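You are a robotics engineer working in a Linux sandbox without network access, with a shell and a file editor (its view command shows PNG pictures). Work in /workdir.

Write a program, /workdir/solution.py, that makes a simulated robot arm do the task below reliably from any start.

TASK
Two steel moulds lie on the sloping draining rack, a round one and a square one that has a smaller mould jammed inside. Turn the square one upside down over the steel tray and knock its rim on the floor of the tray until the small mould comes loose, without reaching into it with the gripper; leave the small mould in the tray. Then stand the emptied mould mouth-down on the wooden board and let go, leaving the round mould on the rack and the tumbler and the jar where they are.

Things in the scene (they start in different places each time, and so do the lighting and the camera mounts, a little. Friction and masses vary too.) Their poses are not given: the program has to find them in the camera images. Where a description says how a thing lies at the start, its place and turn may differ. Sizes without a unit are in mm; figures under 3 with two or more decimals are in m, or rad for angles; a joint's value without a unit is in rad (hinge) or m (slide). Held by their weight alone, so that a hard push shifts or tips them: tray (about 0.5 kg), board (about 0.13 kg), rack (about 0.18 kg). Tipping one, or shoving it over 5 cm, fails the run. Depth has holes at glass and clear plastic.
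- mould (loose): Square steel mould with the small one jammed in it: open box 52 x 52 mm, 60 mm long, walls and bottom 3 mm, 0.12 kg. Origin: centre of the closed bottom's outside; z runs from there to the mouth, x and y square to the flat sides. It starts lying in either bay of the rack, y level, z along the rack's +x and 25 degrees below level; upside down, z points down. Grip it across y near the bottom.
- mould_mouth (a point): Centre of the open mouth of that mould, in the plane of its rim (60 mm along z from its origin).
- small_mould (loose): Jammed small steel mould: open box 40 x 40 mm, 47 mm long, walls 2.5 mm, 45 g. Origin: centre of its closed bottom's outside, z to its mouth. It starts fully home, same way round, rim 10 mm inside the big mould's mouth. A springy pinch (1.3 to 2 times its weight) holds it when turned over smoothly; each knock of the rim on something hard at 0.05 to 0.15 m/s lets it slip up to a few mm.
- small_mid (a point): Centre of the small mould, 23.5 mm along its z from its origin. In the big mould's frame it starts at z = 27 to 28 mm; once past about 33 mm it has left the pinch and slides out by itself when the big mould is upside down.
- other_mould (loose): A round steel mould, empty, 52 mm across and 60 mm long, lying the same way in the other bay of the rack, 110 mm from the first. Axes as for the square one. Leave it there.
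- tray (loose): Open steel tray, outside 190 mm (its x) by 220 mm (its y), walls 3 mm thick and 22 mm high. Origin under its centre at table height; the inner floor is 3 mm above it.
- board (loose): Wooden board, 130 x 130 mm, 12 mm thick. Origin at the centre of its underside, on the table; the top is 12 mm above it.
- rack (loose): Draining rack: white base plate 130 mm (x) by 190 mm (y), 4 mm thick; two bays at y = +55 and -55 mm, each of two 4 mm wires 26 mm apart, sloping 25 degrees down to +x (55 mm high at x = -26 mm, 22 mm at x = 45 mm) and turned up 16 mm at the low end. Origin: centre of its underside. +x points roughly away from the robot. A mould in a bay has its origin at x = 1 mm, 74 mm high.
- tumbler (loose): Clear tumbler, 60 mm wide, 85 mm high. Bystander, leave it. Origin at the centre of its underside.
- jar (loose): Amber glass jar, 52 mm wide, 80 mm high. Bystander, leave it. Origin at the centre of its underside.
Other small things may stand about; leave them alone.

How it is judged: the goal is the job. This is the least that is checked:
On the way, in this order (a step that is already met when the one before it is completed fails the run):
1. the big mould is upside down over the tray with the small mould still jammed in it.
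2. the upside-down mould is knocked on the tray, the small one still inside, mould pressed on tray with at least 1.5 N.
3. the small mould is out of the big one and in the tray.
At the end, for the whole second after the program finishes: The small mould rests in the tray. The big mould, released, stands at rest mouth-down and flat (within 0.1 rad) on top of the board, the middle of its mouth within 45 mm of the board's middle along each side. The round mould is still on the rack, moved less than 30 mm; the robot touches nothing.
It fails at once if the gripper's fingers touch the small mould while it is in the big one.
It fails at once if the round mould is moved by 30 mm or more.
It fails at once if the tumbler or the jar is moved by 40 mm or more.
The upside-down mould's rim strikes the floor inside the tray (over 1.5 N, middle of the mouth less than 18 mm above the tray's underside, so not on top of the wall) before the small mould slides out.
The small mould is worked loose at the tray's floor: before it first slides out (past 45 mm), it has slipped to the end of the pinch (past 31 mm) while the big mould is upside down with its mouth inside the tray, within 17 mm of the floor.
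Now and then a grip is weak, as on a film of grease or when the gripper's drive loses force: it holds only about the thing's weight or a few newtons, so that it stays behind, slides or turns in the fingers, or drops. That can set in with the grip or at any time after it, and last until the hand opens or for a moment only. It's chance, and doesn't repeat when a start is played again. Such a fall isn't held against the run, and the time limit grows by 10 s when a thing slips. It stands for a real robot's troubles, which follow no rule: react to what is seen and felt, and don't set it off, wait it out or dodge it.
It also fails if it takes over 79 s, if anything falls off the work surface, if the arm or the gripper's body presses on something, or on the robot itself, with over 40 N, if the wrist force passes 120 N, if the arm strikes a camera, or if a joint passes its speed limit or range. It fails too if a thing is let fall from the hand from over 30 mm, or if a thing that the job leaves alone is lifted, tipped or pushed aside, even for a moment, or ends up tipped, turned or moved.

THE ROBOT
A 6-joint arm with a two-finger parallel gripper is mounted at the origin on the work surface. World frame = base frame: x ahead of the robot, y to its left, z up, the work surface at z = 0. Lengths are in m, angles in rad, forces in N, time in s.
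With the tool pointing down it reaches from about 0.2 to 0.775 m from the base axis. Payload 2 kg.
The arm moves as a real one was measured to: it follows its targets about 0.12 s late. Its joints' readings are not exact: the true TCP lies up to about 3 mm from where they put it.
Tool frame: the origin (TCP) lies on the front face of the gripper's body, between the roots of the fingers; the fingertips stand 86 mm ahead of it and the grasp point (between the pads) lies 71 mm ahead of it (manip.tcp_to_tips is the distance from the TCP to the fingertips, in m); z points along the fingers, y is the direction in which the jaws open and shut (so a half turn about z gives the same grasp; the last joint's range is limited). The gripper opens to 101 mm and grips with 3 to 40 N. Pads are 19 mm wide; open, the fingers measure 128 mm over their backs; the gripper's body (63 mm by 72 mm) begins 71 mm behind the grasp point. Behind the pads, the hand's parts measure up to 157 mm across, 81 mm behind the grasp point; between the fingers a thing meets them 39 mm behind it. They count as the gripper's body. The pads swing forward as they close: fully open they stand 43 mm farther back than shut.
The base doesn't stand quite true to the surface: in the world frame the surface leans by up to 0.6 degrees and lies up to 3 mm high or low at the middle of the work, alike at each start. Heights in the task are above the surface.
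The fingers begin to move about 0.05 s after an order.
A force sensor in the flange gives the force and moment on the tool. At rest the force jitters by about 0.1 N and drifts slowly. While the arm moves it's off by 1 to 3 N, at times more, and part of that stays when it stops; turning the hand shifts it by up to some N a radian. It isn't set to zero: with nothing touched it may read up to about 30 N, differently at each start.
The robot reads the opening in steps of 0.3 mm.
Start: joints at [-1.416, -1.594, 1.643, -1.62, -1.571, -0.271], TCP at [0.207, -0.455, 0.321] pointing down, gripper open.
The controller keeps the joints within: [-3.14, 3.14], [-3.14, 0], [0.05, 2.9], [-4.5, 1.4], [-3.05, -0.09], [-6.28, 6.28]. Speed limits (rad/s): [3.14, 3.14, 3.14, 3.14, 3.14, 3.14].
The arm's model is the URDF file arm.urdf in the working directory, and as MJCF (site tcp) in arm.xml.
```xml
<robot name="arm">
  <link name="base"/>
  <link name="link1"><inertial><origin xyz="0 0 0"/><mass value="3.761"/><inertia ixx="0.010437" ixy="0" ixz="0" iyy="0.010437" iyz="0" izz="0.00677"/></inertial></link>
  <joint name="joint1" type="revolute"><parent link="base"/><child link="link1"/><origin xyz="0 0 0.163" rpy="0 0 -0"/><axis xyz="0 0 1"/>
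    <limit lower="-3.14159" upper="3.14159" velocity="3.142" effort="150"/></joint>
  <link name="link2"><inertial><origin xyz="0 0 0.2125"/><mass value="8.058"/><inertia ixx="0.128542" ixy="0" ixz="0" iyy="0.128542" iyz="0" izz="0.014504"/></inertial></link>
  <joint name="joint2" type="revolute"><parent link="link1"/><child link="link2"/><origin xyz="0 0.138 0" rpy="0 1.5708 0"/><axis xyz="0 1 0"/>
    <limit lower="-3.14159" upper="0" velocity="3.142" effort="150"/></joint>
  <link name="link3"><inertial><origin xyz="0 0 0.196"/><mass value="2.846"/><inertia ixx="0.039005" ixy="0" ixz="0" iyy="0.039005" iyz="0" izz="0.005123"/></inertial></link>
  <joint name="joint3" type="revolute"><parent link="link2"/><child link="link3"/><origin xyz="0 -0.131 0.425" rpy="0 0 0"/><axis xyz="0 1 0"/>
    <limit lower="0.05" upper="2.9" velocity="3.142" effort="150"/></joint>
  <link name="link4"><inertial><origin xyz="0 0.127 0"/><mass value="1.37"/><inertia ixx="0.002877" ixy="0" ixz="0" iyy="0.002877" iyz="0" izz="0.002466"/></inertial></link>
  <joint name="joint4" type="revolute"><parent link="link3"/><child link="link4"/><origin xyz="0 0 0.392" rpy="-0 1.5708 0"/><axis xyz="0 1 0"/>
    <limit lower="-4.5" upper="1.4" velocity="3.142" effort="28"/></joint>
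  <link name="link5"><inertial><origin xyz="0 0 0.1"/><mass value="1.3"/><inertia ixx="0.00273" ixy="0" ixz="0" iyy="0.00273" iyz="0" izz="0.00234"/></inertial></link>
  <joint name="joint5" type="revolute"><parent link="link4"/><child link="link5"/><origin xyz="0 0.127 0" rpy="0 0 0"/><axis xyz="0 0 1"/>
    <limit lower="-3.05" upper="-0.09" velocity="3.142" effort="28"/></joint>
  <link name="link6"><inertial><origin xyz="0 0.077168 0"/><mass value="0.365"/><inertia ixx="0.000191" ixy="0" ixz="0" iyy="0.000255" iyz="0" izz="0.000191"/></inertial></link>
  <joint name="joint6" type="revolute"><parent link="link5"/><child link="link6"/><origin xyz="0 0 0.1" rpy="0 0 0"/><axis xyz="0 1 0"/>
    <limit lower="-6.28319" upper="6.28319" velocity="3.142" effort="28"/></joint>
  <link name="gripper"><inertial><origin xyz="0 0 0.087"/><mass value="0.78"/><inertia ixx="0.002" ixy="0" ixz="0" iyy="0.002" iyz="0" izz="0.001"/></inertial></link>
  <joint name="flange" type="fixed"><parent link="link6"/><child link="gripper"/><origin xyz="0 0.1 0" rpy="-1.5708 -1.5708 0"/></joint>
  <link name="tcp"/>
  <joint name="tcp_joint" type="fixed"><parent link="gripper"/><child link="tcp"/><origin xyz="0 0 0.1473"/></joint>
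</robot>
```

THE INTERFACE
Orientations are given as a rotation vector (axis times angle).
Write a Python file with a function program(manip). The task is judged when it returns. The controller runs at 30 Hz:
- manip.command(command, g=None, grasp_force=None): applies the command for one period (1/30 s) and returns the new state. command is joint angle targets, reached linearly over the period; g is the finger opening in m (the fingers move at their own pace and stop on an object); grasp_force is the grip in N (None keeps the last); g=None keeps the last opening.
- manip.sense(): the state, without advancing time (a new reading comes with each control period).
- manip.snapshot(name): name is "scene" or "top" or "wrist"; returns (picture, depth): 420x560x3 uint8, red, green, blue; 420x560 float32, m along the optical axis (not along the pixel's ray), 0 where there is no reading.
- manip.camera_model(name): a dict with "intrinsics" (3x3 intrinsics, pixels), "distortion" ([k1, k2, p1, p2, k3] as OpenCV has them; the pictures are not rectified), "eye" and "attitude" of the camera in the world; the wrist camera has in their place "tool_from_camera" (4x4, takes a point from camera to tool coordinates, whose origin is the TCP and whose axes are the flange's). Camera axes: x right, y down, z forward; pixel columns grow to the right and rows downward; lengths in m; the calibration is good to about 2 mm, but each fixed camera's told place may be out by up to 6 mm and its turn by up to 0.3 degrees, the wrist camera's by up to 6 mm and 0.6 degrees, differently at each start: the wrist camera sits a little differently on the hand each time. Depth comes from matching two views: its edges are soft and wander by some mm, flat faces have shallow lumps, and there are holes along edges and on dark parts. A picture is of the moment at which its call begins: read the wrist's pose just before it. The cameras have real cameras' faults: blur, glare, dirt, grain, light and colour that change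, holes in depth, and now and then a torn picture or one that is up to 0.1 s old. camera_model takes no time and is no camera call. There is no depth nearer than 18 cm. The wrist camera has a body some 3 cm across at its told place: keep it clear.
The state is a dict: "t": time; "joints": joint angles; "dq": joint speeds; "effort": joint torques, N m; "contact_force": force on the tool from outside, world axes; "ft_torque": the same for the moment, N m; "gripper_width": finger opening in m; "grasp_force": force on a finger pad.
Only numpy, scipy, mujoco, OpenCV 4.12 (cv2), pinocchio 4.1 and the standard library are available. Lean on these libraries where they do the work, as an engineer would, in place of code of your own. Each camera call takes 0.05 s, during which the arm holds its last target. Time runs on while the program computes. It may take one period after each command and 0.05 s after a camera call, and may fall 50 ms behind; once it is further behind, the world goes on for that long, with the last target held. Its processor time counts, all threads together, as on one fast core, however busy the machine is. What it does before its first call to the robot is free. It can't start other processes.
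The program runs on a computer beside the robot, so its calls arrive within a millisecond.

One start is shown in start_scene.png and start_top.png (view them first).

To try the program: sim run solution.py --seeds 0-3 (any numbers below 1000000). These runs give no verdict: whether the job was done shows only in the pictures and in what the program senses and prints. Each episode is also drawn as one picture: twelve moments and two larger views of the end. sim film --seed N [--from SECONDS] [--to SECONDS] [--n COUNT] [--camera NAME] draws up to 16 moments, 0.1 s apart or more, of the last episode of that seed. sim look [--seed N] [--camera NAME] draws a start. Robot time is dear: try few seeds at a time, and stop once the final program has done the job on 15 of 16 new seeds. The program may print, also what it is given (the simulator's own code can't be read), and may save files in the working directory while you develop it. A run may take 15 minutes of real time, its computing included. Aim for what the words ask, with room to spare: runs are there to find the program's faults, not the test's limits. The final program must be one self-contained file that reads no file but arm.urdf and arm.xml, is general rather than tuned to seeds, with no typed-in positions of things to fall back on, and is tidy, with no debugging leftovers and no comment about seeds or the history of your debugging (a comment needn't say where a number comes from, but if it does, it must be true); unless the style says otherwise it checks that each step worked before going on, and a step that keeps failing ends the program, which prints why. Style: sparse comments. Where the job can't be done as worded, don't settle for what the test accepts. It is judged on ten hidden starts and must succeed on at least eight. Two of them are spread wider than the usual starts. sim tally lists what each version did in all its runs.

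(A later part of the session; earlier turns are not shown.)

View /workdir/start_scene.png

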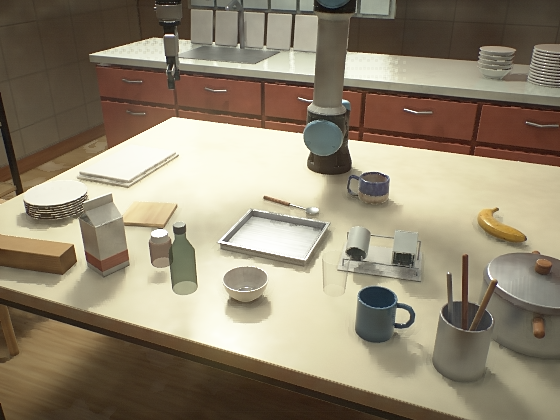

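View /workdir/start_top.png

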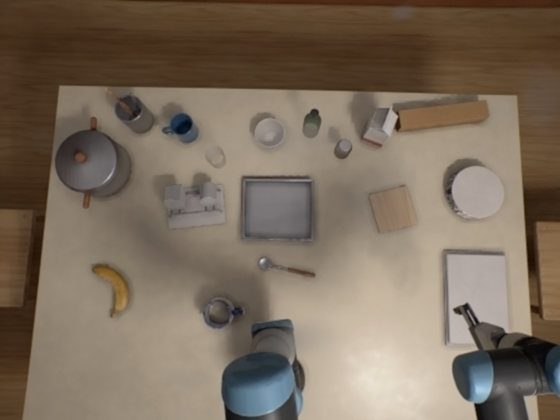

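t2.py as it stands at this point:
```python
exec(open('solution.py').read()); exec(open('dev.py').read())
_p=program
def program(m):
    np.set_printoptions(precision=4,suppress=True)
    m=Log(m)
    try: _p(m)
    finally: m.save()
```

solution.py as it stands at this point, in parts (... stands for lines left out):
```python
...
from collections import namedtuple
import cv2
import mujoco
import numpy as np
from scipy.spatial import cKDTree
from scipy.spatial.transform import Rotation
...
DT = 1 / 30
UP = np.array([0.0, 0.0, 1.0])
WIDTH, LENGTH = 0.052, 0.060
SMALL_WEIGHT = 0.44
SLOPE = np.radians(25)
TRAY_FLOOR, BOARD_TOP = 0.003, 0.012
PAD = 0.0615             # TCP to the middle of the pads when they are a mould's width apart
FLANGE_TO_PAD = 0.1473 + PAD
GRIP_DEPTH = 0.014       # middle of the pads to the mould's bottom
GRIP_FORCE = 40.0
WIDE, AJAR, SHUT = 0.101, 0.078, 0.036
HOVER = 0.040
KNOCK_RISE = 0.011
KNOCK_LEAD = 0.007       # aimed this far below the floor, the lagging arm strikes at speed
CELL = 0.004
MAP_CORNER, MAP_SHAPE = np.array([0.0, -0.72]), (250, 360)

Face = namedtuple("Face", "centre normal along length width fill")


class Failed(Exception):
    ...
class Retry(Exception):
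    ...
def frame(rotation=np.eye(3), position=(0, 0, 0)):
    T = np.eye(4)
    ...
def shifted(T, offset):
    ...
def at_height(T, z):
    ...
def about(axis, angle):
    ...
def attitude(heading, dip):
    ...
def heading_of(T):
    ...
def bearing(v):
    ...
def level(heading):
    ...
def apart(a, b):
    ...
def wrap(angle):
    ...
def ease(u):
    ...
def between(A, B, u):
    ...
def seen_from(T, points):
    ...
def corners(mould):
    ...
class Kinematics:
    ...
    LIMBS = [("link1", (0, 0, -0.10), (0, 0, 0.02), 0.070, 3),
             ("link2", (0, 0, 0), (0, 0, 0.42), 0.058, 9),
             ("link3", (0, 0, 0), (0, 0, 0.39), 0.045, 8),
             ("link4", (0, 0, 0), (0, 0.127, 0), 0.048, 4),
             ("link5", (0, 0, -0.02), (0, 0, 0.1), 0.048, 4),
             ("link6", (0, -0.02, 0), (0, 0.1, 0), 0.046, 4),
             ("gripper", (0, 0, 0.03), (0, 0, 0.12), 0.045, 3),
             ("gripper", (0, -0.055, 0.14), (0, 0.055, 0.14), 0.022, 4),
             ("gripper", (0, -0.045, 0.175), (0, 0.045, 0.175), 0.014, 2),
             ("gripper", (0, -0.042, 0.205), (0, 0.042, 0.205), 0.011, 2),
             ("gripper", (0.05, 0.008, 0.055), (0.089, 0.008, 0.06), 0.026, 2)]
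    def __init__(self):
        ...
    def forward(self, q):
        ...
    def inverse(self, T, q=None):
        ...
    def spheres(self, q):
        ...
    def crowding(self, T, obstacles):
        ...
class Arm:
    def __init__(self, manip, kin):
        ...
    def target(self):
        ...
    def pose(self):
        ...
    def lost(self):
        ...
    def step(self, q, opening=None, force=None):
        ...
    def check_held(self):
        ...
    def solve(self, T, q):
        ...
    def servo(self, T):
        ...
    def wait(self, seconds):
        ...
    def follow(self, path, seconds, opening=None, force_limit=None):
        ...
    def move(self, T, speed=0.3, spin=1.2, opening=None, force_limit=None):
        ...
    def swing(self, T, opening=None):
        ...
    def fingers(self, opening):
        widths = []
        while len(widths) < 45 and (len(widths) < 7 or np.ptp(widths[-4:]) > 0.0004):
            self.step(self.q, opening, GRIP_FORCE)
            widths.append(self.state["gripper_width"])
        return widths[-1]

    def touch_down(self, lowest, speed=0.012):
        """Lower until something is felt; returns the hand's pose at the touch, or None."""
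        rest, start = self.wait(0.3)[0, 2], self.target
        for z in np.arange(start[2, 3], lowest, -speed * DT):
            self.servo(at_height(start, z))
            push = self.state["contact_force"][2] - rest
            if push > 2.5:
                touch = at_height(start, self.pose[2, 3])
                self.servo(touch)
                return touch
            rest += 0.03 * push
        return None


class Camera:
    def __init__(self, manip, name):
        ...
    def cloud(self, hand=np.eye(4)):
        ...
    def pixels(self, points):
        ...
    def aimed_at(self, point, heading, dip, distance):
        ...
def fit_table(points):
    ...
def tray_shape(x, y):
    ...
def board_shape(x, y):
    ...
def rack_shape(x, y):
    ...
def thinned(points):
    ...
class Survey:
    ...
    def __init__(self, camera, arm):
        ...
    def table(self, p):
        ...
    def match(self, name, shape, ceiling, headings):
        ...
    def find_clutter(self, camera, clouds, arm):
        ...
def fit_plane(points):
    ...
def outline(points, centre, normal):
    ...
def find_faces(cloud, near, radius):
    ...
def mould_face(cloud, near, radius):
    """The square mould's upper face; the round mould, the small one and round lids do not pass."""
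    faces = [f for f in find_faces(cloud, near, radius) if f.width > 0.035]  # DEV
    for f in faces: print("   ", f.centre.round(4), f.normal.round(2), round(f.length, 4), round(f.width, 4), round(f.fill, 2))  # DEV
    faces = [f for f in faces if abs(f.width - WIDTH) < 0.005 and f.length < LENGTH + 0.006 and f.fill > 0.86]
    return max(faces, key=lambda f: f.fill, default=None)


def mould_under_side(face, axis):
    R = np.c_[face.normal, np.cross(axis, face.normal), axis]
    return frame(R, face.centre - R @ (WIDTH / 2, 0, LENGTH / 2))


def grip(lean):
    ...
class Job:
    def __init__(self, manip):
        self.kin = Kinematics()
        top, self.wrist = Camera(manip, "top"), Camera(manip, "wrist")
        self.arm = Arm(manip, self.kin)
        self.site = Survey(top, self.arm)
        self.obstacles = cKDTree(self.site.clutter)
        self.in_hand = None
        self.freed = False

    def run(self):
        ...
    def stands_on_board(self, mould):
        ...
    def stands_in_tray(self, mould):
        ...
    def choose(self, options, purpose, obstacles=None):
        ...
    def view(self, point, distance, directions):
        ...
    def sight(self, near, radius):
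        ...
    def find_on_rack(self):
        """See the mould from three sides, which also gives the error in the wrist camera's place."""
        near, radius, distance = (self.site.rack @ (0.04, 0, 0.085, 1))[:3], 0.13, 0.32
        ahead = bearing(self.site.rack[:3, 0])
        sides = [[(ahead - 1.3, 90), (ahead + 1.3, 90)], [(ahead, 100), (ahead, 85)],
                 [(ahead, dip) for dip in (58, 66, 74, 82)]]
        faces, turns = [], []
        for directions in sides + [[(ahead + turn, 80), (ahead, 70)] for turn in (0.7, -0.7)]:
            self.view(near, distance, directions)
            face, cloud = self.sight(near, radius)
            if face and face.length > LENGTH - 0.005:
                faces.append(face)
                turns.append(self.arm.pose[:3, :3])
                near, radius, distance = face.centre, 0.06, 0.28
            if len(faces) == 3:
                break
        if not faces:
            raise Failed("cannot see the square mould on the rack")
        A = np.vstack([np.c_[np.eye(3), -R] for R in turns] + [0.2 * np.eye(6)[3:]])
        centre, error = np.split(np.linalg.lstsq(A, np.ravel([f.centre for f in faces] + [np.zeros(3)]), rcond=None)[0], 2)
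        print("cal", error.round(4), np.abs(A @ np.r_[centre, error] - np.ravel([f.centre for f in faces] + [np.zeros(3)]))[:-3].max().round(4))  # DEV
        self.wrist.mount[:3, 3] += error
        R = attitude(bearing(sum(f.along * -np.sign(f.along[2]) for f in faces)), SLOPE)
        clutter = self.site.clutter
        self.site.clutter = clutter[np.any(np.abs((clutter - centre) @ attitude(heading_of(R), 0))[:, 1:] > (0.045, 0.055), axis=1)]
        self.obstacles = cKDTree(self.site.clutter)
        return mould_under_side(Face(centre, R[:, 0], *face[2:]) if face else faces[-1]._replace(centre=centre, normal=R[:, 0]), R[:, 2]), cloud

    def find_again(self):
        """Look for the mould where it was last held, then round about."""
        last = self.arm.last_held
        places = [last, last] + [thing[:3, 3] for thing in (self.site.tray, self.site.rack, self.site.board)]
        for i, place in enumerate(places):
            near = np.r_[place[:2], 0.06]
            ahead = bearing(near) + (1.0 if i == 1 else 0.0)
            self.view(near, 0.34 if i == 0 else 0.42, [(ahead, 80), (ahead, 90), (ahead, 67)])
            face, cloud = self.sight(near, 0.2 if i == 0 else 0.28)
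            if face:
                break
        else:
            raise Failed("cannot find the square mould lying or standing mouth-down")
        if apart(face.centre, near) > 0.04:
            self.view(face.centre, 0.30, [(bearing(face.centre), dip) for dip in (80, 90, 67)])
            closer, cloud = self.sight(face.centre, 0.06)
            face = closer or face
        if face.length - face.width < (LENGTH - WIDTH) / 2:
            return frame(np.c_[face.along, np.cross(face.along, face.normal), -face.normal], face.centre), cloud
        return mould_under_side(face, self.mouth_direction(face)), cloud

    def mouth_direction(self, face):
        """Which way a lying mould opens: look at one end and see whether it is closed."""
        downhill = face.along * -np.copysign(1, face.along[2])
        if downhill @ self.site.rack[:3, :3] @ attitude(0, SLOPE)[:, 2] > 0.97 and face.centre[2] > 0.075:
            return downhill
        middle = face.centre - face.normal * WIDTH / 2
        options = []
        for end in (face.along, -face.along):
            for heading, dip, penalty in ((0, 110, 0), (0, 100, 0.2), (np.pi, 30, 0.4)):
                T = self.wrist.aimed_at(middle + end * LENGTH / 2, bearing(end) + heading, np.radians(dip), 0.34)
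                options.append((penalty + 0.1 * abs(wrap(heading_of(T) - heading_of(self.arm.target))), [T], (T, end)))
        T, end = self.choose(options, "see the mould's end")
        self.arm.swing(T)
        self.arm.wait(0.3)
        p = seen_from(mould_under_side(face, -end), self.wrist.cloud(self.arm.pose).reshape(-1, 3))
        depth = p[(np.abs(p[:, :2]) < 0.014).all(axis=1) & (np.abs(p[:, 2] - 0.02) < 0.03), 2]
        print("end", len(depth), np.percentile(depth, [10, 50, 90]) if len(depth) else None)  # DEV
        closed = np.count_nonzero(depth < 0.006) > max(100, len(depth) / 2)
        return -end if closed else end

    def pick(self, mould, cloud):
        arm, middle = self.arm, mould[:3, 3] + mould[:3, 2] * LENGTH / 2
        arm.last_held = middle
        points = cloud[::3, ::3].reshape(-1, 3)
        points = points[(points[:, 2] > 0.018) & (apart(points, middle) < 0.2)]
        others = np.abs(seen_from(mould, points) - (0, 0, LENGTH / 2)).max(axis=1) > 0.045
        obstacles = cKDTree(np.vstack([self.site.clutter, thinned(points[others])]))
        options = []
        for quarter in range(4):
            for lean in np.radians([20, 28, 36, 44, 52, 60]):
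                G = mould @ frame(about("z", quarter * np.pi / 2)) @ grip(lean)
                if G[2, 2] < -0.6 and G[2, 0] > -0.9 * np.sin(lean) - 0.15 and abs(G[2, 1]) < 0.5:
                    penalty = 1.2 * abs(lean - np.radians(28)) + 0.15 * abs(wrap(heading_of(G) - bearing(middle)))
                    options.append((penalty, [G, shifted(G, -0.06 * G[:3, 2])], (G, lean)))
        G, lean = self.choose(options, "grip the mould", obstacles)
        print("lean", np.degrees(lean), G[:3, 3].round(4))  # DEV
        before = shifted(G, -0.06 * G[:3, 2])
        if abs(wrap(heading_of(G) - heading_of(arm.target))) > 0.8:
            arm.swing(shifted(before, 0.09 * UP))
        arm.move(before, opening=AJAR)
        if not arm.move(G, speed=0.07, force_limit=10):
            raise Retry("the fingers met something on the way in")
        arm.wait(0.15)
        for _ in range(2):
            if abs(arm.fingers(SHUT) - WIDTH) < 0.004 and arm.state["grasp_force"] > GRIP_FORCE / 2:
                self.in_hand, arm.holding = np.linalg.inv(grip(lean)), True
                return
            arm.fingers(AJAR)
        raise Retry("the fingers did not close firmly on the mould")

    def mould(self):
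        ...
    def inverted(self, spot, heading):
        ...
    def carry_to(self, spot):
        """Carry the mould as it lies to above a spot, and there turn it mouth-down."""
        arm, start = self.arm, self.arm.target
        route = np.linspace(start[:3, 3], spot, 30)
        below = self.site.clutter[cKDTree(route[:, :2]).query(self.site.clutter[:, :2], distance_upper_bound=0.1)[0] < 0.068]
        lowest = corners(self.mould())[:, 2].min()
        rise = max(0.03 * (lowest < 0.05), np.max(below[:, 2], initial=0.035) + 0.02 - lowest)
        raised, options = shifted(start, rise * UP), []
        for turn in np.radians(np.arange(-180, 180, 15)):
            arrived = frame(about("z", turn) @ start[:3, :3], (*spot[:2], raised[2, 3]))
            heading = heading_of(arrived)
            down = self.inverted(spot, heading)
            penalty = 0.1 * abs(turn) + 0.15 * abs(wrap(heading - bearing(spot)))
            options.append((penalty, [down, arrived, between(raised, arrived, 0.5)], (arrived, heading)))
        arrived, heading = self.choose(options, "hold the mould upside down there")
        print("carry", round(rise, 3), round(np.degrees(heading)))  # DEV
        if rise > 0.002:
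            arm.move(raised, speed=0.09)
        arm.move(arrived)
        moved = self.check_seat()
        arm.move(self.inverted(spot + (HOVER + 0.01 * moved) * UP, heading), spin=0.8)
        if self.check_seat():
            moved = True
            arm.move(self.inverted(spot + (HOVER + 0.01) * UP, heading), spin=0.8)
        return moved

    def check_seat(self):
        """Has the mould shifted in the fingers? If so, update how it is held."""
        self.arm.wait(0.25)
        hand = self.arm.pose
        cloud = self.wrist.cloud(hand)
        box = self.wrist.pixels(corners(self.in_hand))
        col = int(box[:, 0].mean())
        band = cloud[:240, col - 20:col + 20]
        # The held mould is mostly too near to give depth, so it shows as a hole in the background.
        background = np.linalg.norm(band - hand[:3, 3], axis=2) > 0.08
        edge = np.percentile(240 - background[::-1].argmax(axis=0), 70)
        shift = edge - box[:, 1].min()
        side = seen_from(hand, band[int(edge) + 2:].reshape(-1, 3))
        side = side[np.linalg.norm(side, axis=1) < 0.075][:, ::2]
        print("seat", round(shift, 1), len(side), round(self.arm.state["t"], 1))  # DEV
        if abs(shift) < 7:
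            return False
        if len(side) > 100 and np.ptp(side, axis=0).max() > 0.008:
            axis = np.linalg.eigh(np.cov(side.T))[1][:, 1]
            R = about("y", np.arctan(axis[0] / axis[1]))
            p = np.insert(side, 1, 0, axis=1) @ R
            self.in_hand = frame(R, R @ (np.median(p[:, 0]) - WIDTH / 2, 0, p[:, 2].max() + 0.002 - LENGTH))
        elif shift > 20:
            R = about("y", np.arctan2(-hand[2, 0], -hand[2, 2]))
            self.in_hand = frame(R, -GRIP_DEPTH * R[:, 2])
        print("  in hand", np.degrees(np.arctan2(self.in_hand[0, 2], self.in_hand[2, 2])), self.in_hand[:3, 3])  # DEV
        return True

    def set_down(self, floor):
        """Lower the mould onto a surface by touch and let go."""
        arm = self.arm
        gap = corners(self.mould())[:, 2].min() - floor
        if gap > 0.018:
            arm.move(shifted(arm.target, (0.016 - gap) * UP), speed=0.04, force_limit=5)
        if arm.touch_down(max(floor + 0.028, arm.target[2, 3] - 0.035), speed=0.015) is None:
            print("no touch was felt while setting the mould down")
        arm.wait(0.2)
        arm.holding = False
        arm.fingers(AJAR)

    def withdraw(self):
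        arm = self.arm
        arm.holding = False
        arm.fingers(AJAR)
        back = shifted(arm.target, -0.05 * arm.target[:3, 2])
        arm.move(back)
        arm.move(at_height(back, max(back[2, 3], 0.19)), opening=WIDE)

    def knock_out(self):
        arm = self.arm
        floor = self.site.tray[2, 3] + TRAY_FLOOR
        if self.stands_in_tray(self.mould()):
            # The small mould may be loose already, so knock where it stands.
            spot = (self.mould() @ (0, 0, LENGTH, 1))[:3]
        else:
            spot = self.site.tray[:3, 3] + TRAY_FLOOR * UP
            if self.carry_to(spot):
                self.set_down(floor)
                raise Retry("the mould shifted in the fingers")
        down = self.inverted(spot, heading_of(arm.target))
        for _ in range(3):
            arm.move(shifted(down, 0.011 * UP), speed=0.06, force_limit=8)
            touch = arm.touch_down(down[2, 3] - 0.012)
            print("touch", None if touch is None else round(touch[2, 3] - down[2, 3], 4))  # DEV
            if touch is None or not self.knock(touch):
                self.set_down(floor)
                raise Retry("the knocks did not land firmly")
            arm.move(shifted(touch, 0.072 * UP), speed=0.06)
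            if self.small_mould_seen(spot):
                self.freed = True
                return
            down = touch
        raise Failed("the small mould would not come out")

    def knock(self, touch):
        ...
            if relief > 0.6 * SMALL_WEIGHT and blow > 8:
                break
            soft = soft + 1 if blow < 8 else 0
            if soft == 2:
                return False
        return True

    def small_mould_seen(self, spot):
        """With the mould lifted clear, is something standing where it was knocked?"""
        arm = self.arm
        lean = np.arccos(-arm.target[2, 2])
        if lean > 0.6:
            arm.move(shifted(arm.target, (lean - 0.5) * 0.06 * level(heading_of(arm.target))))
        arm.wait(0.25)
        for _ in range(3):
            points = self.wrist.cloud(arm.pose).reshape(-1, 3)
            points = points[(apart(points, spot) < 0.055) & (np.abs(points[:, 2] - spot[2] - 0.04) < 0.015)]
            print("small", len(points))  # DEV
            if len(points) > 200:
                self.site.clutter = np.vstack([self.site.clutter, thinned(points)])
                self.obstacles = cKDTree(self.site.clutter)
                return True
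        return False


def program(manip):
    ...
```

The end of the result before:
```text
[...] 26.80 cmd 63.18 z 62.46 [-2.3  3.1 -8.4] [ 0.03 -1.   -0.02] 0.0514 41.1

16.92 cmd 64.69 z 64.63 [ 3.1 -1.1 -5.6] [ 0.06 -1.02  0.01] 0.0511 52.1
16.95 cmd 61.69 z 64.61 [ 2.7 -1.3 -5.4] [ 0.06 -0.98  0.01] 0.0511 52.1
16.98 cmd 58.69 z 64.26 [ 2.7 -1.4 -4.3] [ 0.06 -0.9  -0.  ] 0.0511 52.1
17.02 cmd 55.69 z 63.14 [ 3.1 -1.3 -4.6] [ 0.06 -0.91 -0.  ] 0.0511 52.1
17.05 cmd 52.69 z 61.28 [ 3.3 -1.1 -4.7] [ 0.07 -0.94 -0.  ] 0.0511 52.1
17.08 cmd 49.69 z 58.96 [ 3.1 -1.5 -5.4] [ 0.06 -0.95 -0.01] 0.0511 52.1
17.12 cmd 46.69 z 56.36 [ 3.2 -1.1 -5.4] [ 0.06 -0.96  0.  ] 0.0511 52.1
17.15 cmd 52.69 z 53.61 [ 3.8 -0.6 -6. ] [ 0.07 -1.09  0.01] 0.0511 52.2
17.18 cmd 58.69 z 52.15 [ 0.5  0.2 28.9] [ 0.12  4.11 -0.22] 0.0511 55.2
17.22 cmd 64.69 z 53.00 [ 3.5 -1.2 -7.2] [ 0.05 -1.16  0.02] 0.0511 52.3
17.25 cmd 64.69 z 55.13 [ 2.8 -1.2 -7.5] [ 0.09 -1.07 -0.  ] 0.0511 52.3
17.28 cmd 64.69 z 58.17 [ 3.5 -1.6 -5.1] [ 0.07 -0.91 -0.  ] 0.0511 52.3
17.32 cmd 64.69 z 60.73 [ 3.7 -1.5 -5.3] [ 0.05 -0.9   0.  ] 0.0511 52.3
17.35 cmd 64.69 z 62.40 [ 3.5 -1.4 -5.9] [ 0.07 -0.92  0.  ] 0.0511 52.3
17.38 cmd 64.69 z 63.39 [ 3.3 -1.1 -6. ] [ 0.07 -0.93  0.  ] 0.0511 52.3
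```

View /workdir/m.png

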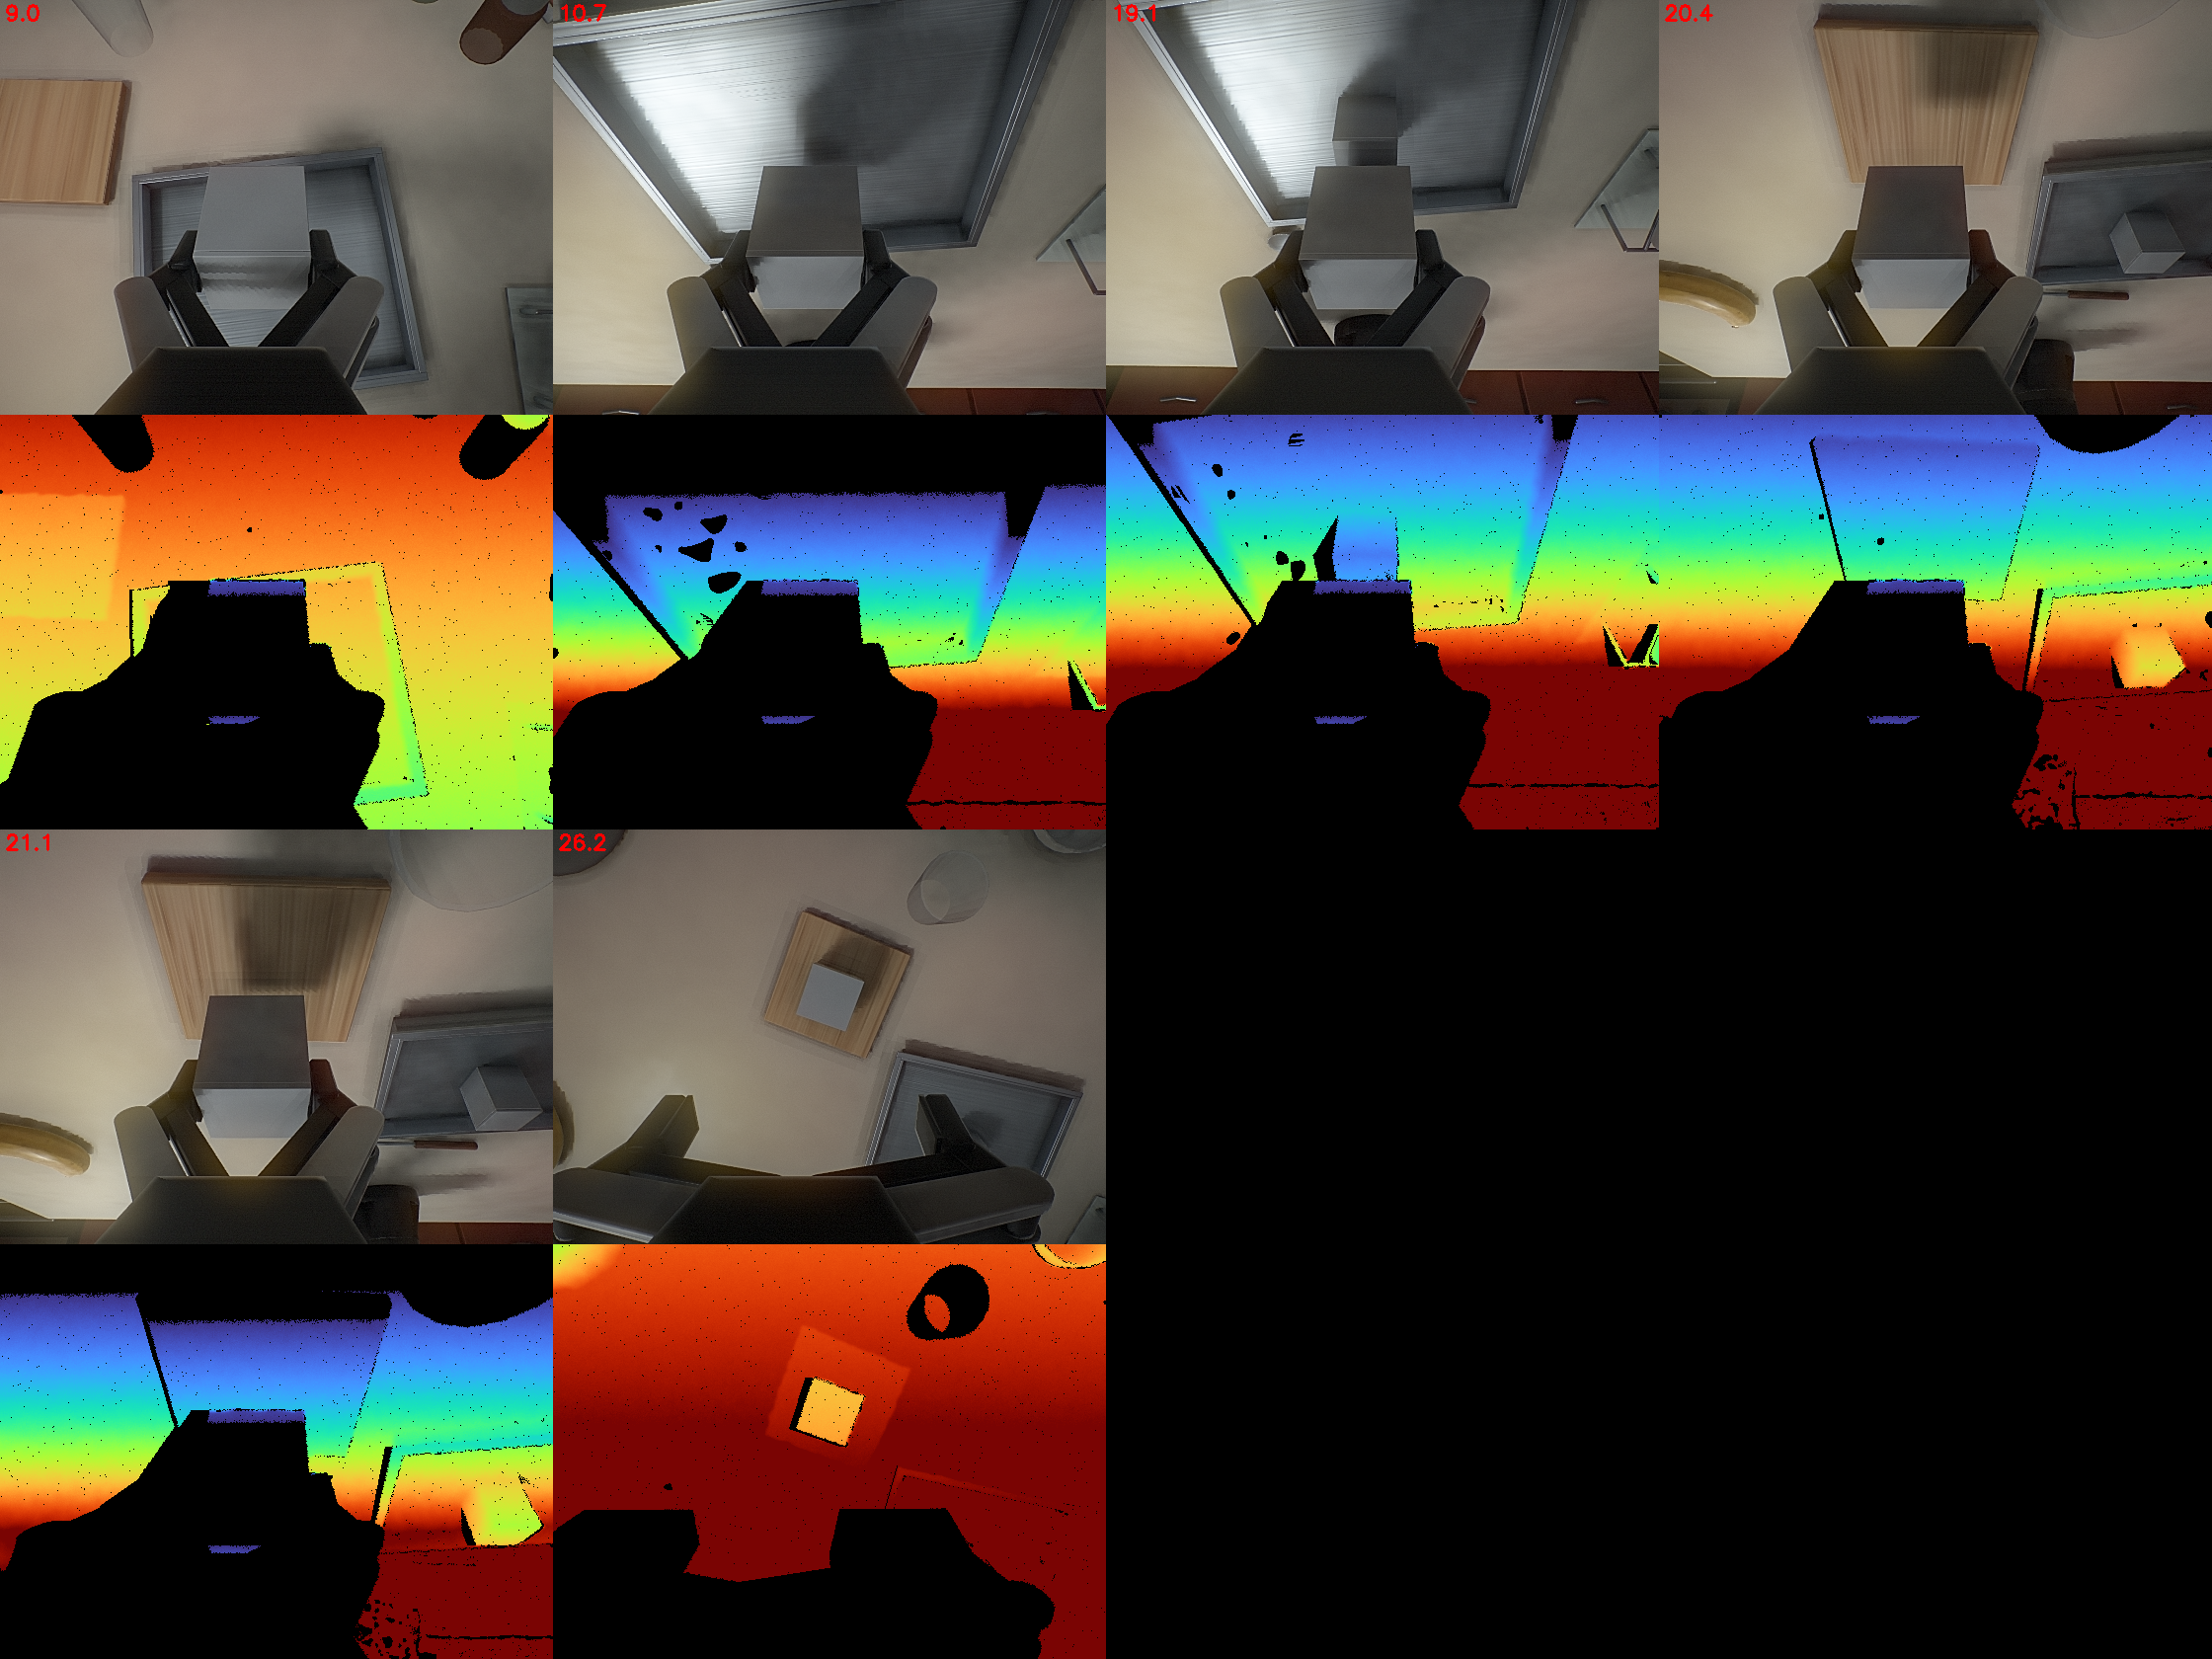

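```bash
cd /workdir; python - <<'E'
s=open('solution.py').read()
def rep(a,b):
    global s
    assert s.count(a)==1,a
    s=s.replace(a,b)
rep("KNOCK_LEAD = 0.007 ","KNOCK_LEAD = 0.008 ")
rep("def touch_down(self, lowest, speed=0.012)","def touch_down(self, lowest, speed=0.014)")
rep("if push > 2.5:","if push > 2.2:")
rep(", speed=0.015) is None",") is None")
a=s.index("        A = np.vstack([np.c_[np.eye(3), -R]"); b=s.index("    def find_again")
s=s[:a]+'''        A = np.vstack([np.c_[np.eye(3), -R] for R in turns] + [0.2 * np.eye(6)[3:]])
        seen = np.ravel([face.centre for face in faces] + [np.zeros(3)])
        centre, error = np.split(np.linalg.lstsq(A, seen, rcond=None)[0], 2)
        print("cal", error.round(4), np.abs(A @ np.r_[centre, error] - seen)[:-3].max().round(4))  # DEV
        self.wrist.mount[:3, 3] += error
        R = attitude(bearing(sum(downhill(face) for face in faces)), SLOPE)
        self.set_clutter(self.clutter[apart(self.clutter, centre - 0.011 * level(bearing(R[:, 2]))) > 0.055])
        return mould_under_side(faces[-1]._replace(centre=centre, normal=R[:, 0]), R[:, 2]), cloud

'''+s[b:]
rep('''def mould_under_side''','''def downhill(face):
    return face.along * -np.copysign(1, face.along[2])


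def mould_under_side''')
rep('''        downhill = face.along * -np.copysign(1, face.along[2])
        if downhill @ self.site.rack[:3, :3] @ attitude(0, SLOPE)[:, 2] > 0.97 and face.centre[2] > 0.075:
            return downhill
''','''        if downhill(face) @ self.site.rack[:3, :3] @ attitude(0, SLOPE)[:, 2] > 0.95 and face.centre[2] > 0.075:
            return downhill(face)
''')
rep('''        self.obstacles = cKDTree(self.site.clutter)
        self.in_hand = None
        self.freed = False
''','''        self.set_clutter(self.site.clutter)
        self.in_hand = None
        self.edge_bias = None
        self.freed = False

    def set_clutter(self, points):
        self.clutter, self.obstacles = points, cKDTree(points)
''')
rep('''                self.site.clutter = np.vstack([self.site.clutter, thinned(points)])
                self.obstacles = cKDTree(self.site.clutter)
''','''                self.set_clutter(np.vstack([self.clutter, thinned(points)]))
''')
rep("np.vstack([self.site.clutter, thinned(points[others])])","np.vstack([self.clutter, thinned(points[others])])")
rep("below = self.site.clutter[cKDTree(route[:, :2]).query(self.site.clutter[:, :2], distance_upper_bound=0.1)[0] < 0.068]","below = self.clutter[cKDTree(route[:, :2]).query(self.clutter[:, :2], distance_upper_bound=0.1)[0] < 0.068]")
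rep('''                self.in_hand, arm.holding = np.linalg.inv(grip(lean)), True
''','''                self.in_hand, arm.holding = np.linalg.inv(grip(lean)), True
                if self.edge_bias is None:
                    self.edge_bias = np.clip(self.silhouette()[0], -6, 6)
''')
rep("options.append((penalty, [down, arrived, between(raised, arrived, 0.5)], (arrived, heading)))",
"""poses = [down, shifted(down, 0.08 * UP - 0.03 * down[:3, 2]), arrived, between(raised, arrived, 0.5)]
            options.append((penalty, poses, (arrived, heading)))""")
a=s.index("    def check_seat"); b=s.index("        if len(side) > 100")
s=s[:a]+'''    def silhouette(self):
        """Rows by which the held mould's rim lies off its expected place, and what shows of its side."""
        hand = self.arm.pose
        box = self.wrist.pixels(corners(self.in_hand))
        col = int(box[:, 0].mean())
        band = seen_from(hand, self.wrist.cloud(hand)[:240, col - 20:col + 20])
        # The held mould is mostly too near to give depth, so it shows as a hole in the background.
        background = np.linalg.norm(band, axis=2) > 0.08
        edge = np.percentile(240 - background[::-1].argmax(axis=0), 70)
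        side = band[int(edge) + 2:]
        return edge - box[:, 1].min(), side[np.linalg.norm(side, axis=2) < 0.075][:, ::2]

    def check_seat(self):
        """Has the mould shifted in the fingers? If so, update how it is held."""
        self.arm.wait(0.25)
        for _ in range(2):
            shift, side = self.silhouette()
            shift -= self.edge_bias
            print("seat", round(shift, 1), round(self.edge_bias, 1), len(side), round(self.arm.state["t"], 1))  # DEV
            if abs(shift) < 7:
                return False
'''+s[b:]
rep('''R = about("y", np.arctan2(-hand[2, 0], -hand[2, 2]))''','''R = about("y", np.arctan2(*-self.arm.pose[2, [0, 2]]))''')
rep('''        arm.move(back)
        arm.move(at_height(back, max(back[2, 3], 0.19)), opening=WIDE)''','''        arm.move(back)
        upright = frame(attitude(heading_of(back), np.pi / 2), back[:3, 3])
        arm.move(at_height(between(back, upright, 0.7), max(back[2, 3], 0.19)), opening=WIDE)''')
rep("back = shifted(arm.target, -0.05 * arm.target[:3, 2])","back = shifted(arm.target, 0.02 * UP - 0.03 * arm.target[:3, 2])")
rep("arm.move(shifted(down, 0.011 * UP), speed=0.06, force_limit=8)","arm.move(shifted(down, 0.017 * UP), speed=0.05, force_limit=8)")
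rep("arm.touch_down(down[2, 3] - 0.012)","arm.touch_down(down[2, 3] - 0.014)")
a=s.index("        soft = 0\n"); b=s.index("    def small_mould_seen")
s=s[:a]+'''        soft, creep = 0, 0.0
        for _ in range(14):
            blow = 0
            for z in stroke:
                arm.servo(shifted(touch, (z - creep) * UP))
                blow = max(blow, arm.state["contact_force"][2] - force[2])
            before, (force, moment) = moment, arm.wait(0.5)
            relief = (moment - before) @ lever / (lever @ lever)
            print("knock", round(arm.state["t"], 1), round(blow, 1), round(relief, 2), round(creep, 4))  # DEV
            soft = soft + 1 if blow < 12 else 0
            if soft == 2:
                return False
            if not soft and relief > 0.7 * SMALL_WEIGHT:
                break
            # Each knock drives the mould a little way into the fingers.
            if not soft and blow < 38:
                creep = min(creep + 0.0003, 0.002)
        return True

'''+s[b:]
open('solution.py','w').write(s)
E
sim run t2.py --seeds 2-5
```

```text
seed 2: ran (31.37 s, 0.49 s of it while the program computed)
  peaks (forces smoothed over 0.04 s; joint_speed as a share of its limit): {'wrist_N': 35.58, 'joint_speed': 0.68}
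  printed:
    rack 0.1 0.38 -0.224 -30
    tray 0.2 0.528 0.096 -10
    board 0.04 0.544 0.344 -15
       look 0.0 0.1
        [ 0.4396 -0.1857  0.0857] [ 0.35 -0.23  0.91] 0.0597 0.0514 0.96
       look 0.0 2.1
        [ 0.4354 -0.1907  0.0866] [ 0.36 -0.23  0.91] 0.0594 0.0525 0.97
       look 0.0 3.4
        [ 0.4368 -0.1911  0.0823] [ 0.34 -0.23  0.91] 0.0612 0.0508 0.98
    cal [ 0.0049 -0.0024 -0.0007] 0.0006
       grip the mould 0.02 4.9
    lean 28.0 [ 0.4192 -0.1777  0.0693]
       hold the mould upside down there 0.08 6.9
    carry 0.03 -1
    seat 0.0 -1.7 357 8.7
    seat 0.0 -1.7 348 10.9
    touch 0.004
    knock 14.4 46.9 0.05 0.0
    knock 15.2 45.3 -0.0 0.0
    knock 16.0 45.6 -0.01 0.0
    knock 16.8 43.9 0.02 0.0
    knock 17.6 41.9 0.0 0.0
    knock 18.4 39.8 -0.01 0.0
    knock 19.2 36.8 0.0 0.0
    knock 20.0 42.2 0.03 0.0003
    knock 20.8 40.1 -0.02 0.0003
    knock 21.6 37.5 0.72 0.0003
    small 2919
       hold the mould upside down there 0.06 22.9
    carry 0.0 29
    seat 1.3 -1.7 271 24.2
    seat 1.0 -1.7 280 24.9
       look 0.0 28.9
        [0.5428 0.3436 0.0735] [-0.  0.  1.] 0.0526 0.0518 0.95
    Done: the small mould is in the tray and the square one stands on the board.
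    saved data/r6_7218.pkl
seed 3: ran (31.57 s, 0.72 s of it while the program computed)
  peaks (forces smoothed over 0.04 s; joint_speed as a share of its limit): {'wrist_N': 40.91, 'joint_speed': 0.68}
  printed:
    rack 0.14 0.532 -0.288 0
    tray 0.19 0.492 -0.004 0
    board 0.05 0.36 0.372 0
       look 0.0 0.1
        [ 0.5736 -0.3317  0.089 ] [0.41 0.   0.91] 0.0587 0.0525 0.96
       look 0.0 2.2
        [ 0.5729 -0.3315  0.0893] [0.42 0.   0.91] 0.0593 0.0521 0.96
       look 0.0 3.7
        [ 0.5726 -0.3322  0.0879] [0.42 0.   0.91] 0.0615 0.052 0.98
    cal [0.0008 0.0004 0.0007] 0.0005
       grip the mould 0.11 5.2
    lean 28.0 [ 0.548  -0.333   0.0714]
       hold the mould upside down there 0.01 7.2
    carry 0.088 2
    seat -1.0 1.2 0 9.7
    seat -1.0 1.2 0 11.4
    touch -0.0039
    knock 15.5 62.9 -0.03 0.0
    knock 16.3 54.6 0.04 0.0
    knock 17.1 47.3 0.02 0.0
    knock 17.9 44.3 -0.07 0.0
    knock 18.7 40.6 0.0 0.0
    knock 19.5 36.7 0.05 0.0
    knock 20.3 40.8 0.02 0.0003
    knock 21.1 37.5 0.57 0.0003
    small 2786
       hold the mould upside down there 0.08 22.4
    carry 0.0 47
    seat 2.0 1.2 0 24.1
    seat 2.0 1.2 0 24.7
       look 0.0 29.2
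        [0.3579 0.3706 0.0736] [ 0. -0.  1.] 0.0514 0.0507 0.98
    Done: the small mould is in the tray and the square one stands on the board.
    saved data/r7_7220.pkl
seed 4: ran (59.42 s, 0.72 s of it while the program computed)
  peaks (forces smoothed over 0.04 s; joint_speed as a share of its limit): {'wrist_N': 40.1, 'joint_speed': 0.68}
  printed:
    rack 0.12 0.5 -0.232 -22
    tray 0.19 0.48 0.052 -10
    board 0.04 0.5 0.392 0
       look 0.0 0.1
        [ 0.5611 -0.1888  0.0818] [ 0.38 -0.18  0.91] 0.0597 0.0517 0.96
       look 0.0 2.3
        [ 0.5601 -0.1892  0.0818] [ 0.38 -0.18  0.91] 0.0599 0.0525 0.96
       look 0.0 3.6
        [ 0.5654 -0.1911  0.0805] [ 0.39 -0.18  0.9 ] 0.0638 0.0512 0.96
    cal [ 0.0007 -0.0008 -0.0064] 0.0012
       grip the mould 0.01 5.2
    lean 28.0 [ 0.539  -0.1792  0.0707]
       hold the mould upside down there 0.05 7.2
    carry 0.03 6
    seat -1.0 0.5 560 8.9
    seat -29.0 0.5 663 10.9
    seat -29.0 0.5 674 10.9
      in hand -3.326544905737796 [0.0165 0.     0.0061]
    14.9 s: the mould shifted in the fingers
       look 0.0 16.2
        [0.4894 0.0541 0.0653] [ 0.   -0.01  1.  ] 0.0519 0.0501 0.97
       grip the mould 0.0 17.1
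    lean 28.0 [0.4894 0.0542 0.0513]
    touch 0.0003
    knock 23.0 58.2 -0.08 0.0
    knock 23.8 49.7 0.01 0.0
    knock 24.6 47.0 0.05 0.0
    knock 25.4 43.5 -0.08 0.0
    knock 26.2 40.3 0.06 0.0
    knock 27.0 34.9 0.09 0.0
    knock 27.8 40.2 -0.1 0.0003
    knock 28.6 36.2 0.11 0.0003
    knock 29.4 40.6 -0.18 0.0006
    knock 30.2 37.0 0.07 0.0006
    knock 31.0 41.1 -0.04 0.0009
    knock 31.8 37.9 0.13 0.0009
    knock 32.6 42.3 -0.21 0.0012
    knock 33.4 39.5 0.16 0.0012
    small 3121
       hold the mould upside down there 0.06 34.8
    carry 0.0 36
    seat 1.0 0.5 200 36.2
    seat -27.7 0.5 350 36.9
    seat -26.0 0.5 345 36.9
      in hand -9.786982789219214 [0.0203 0.     0.0044]
       look 0.0 42.5
        [0.4655 0.3686 0.0658] [-0.  0.  1.] 0.059 0.0504 0.98
       see the mould's end 0.0 43.4
    end 29 [0.0097 0.0191 0.025 ]
       grip the mould 0.34 45.0
    lean 44.0 [0.4526 0.359  0.0446]
       hold the mould upside down there 0.2 49.6
    carry 0.041 -9
    seat -0.7 0.5 0 51.2
    seat -1.7 0.5 0 53.5
       look 0.0 56.9
        [0.4972 0.3914 0.074 ] [0. 0. 1.] 0.0533 0.0529 0.91
    Done: the small mould is in the tray and the square one stands on the board.
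    saved data/r8_7223.pkl
seed 5: ran (32.09 s, 0.47 s of it while the program computed)
  peaks (forces smoothed over 0.04 s; joint_speed as a share of its limit): {'wrist_N': 30.52, 'joint_speed': 0.69}
  printed:
    rack 0.13 0.512 0.208 -15
    tray 0.22 0.648 -0.064 -5
    board 0.07 0.556 -0.312 -7
       look 0.0 0.1
        [0.5262 0.1421 0.0841] [ 0.4  -0.13  0.91] 0.0586 0.052 0.97
       look 0.0 2.6
        [0.5306 0.1433 0.0834] [ 0.4  -0.13  0.91] 0.0592 0.0511 0.98
       look 0.0 4.2
        [0.5326 0.1424 0.0849] [ 0.4  -0.12  0.91] 0.0617 0.0518 0.95
    cal [-0.0031 -0.002  -0.003 ] 0.0008
       grip the mould 0.15 5.6
    lean 28.0 [0.5042 0.1529 0.0698]
       hold the mould upside down there 0.1 7.6
    carry 0.03 13
    seat 0.0 -0.8 261 9.4
    seat 0.0 -0.8 235 11.2
    touch -0.0024
    knock 15.2 63.1 0.17 0.0
    knock 16.0 65.4 -0.28 0.0
    knock 16.8 64.7 -0.13 0.0
    knock 17.6 38.8 -0.11 0.0
    knock 18.4 34.6 0.28 0.0
    knock 19.2 35.4 -0.01 0.0003
    knock 20.0 55.6 -0.12 0.0006
    knock 20.8 34.0 -0.12 0.0006
    knock 21.6 43.7 0.77 0.0009
    small 2494
       hold the mould upside down there 0.08 22.9
    carry 0.004 -17
    seat 3.0 -0.8 121 24.5
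    seat 2.0 -0.8 166 25.2
       look 0.0 29.6
        [ 0.5556 -0.3116  0.0747] [-0.01 -0.    1.  ] 0.0534 0.0507 0.95
    Done: the small mould is in the tray and the square one stands on the board.
    saved data/r5_7221.pkl
seed 2 drawn, picture: /workdir/pics/film_9_2.png
seed 3 drawn, picture: /workdir/pics/film_9_3.png
seed 4 drawn, picture: /workdir/pics/film_9_4.png
seed 5 drawn, picture: /workdir/pics/film_9_5.png
4 run
```

View /workdir/pics/film_9_4.png

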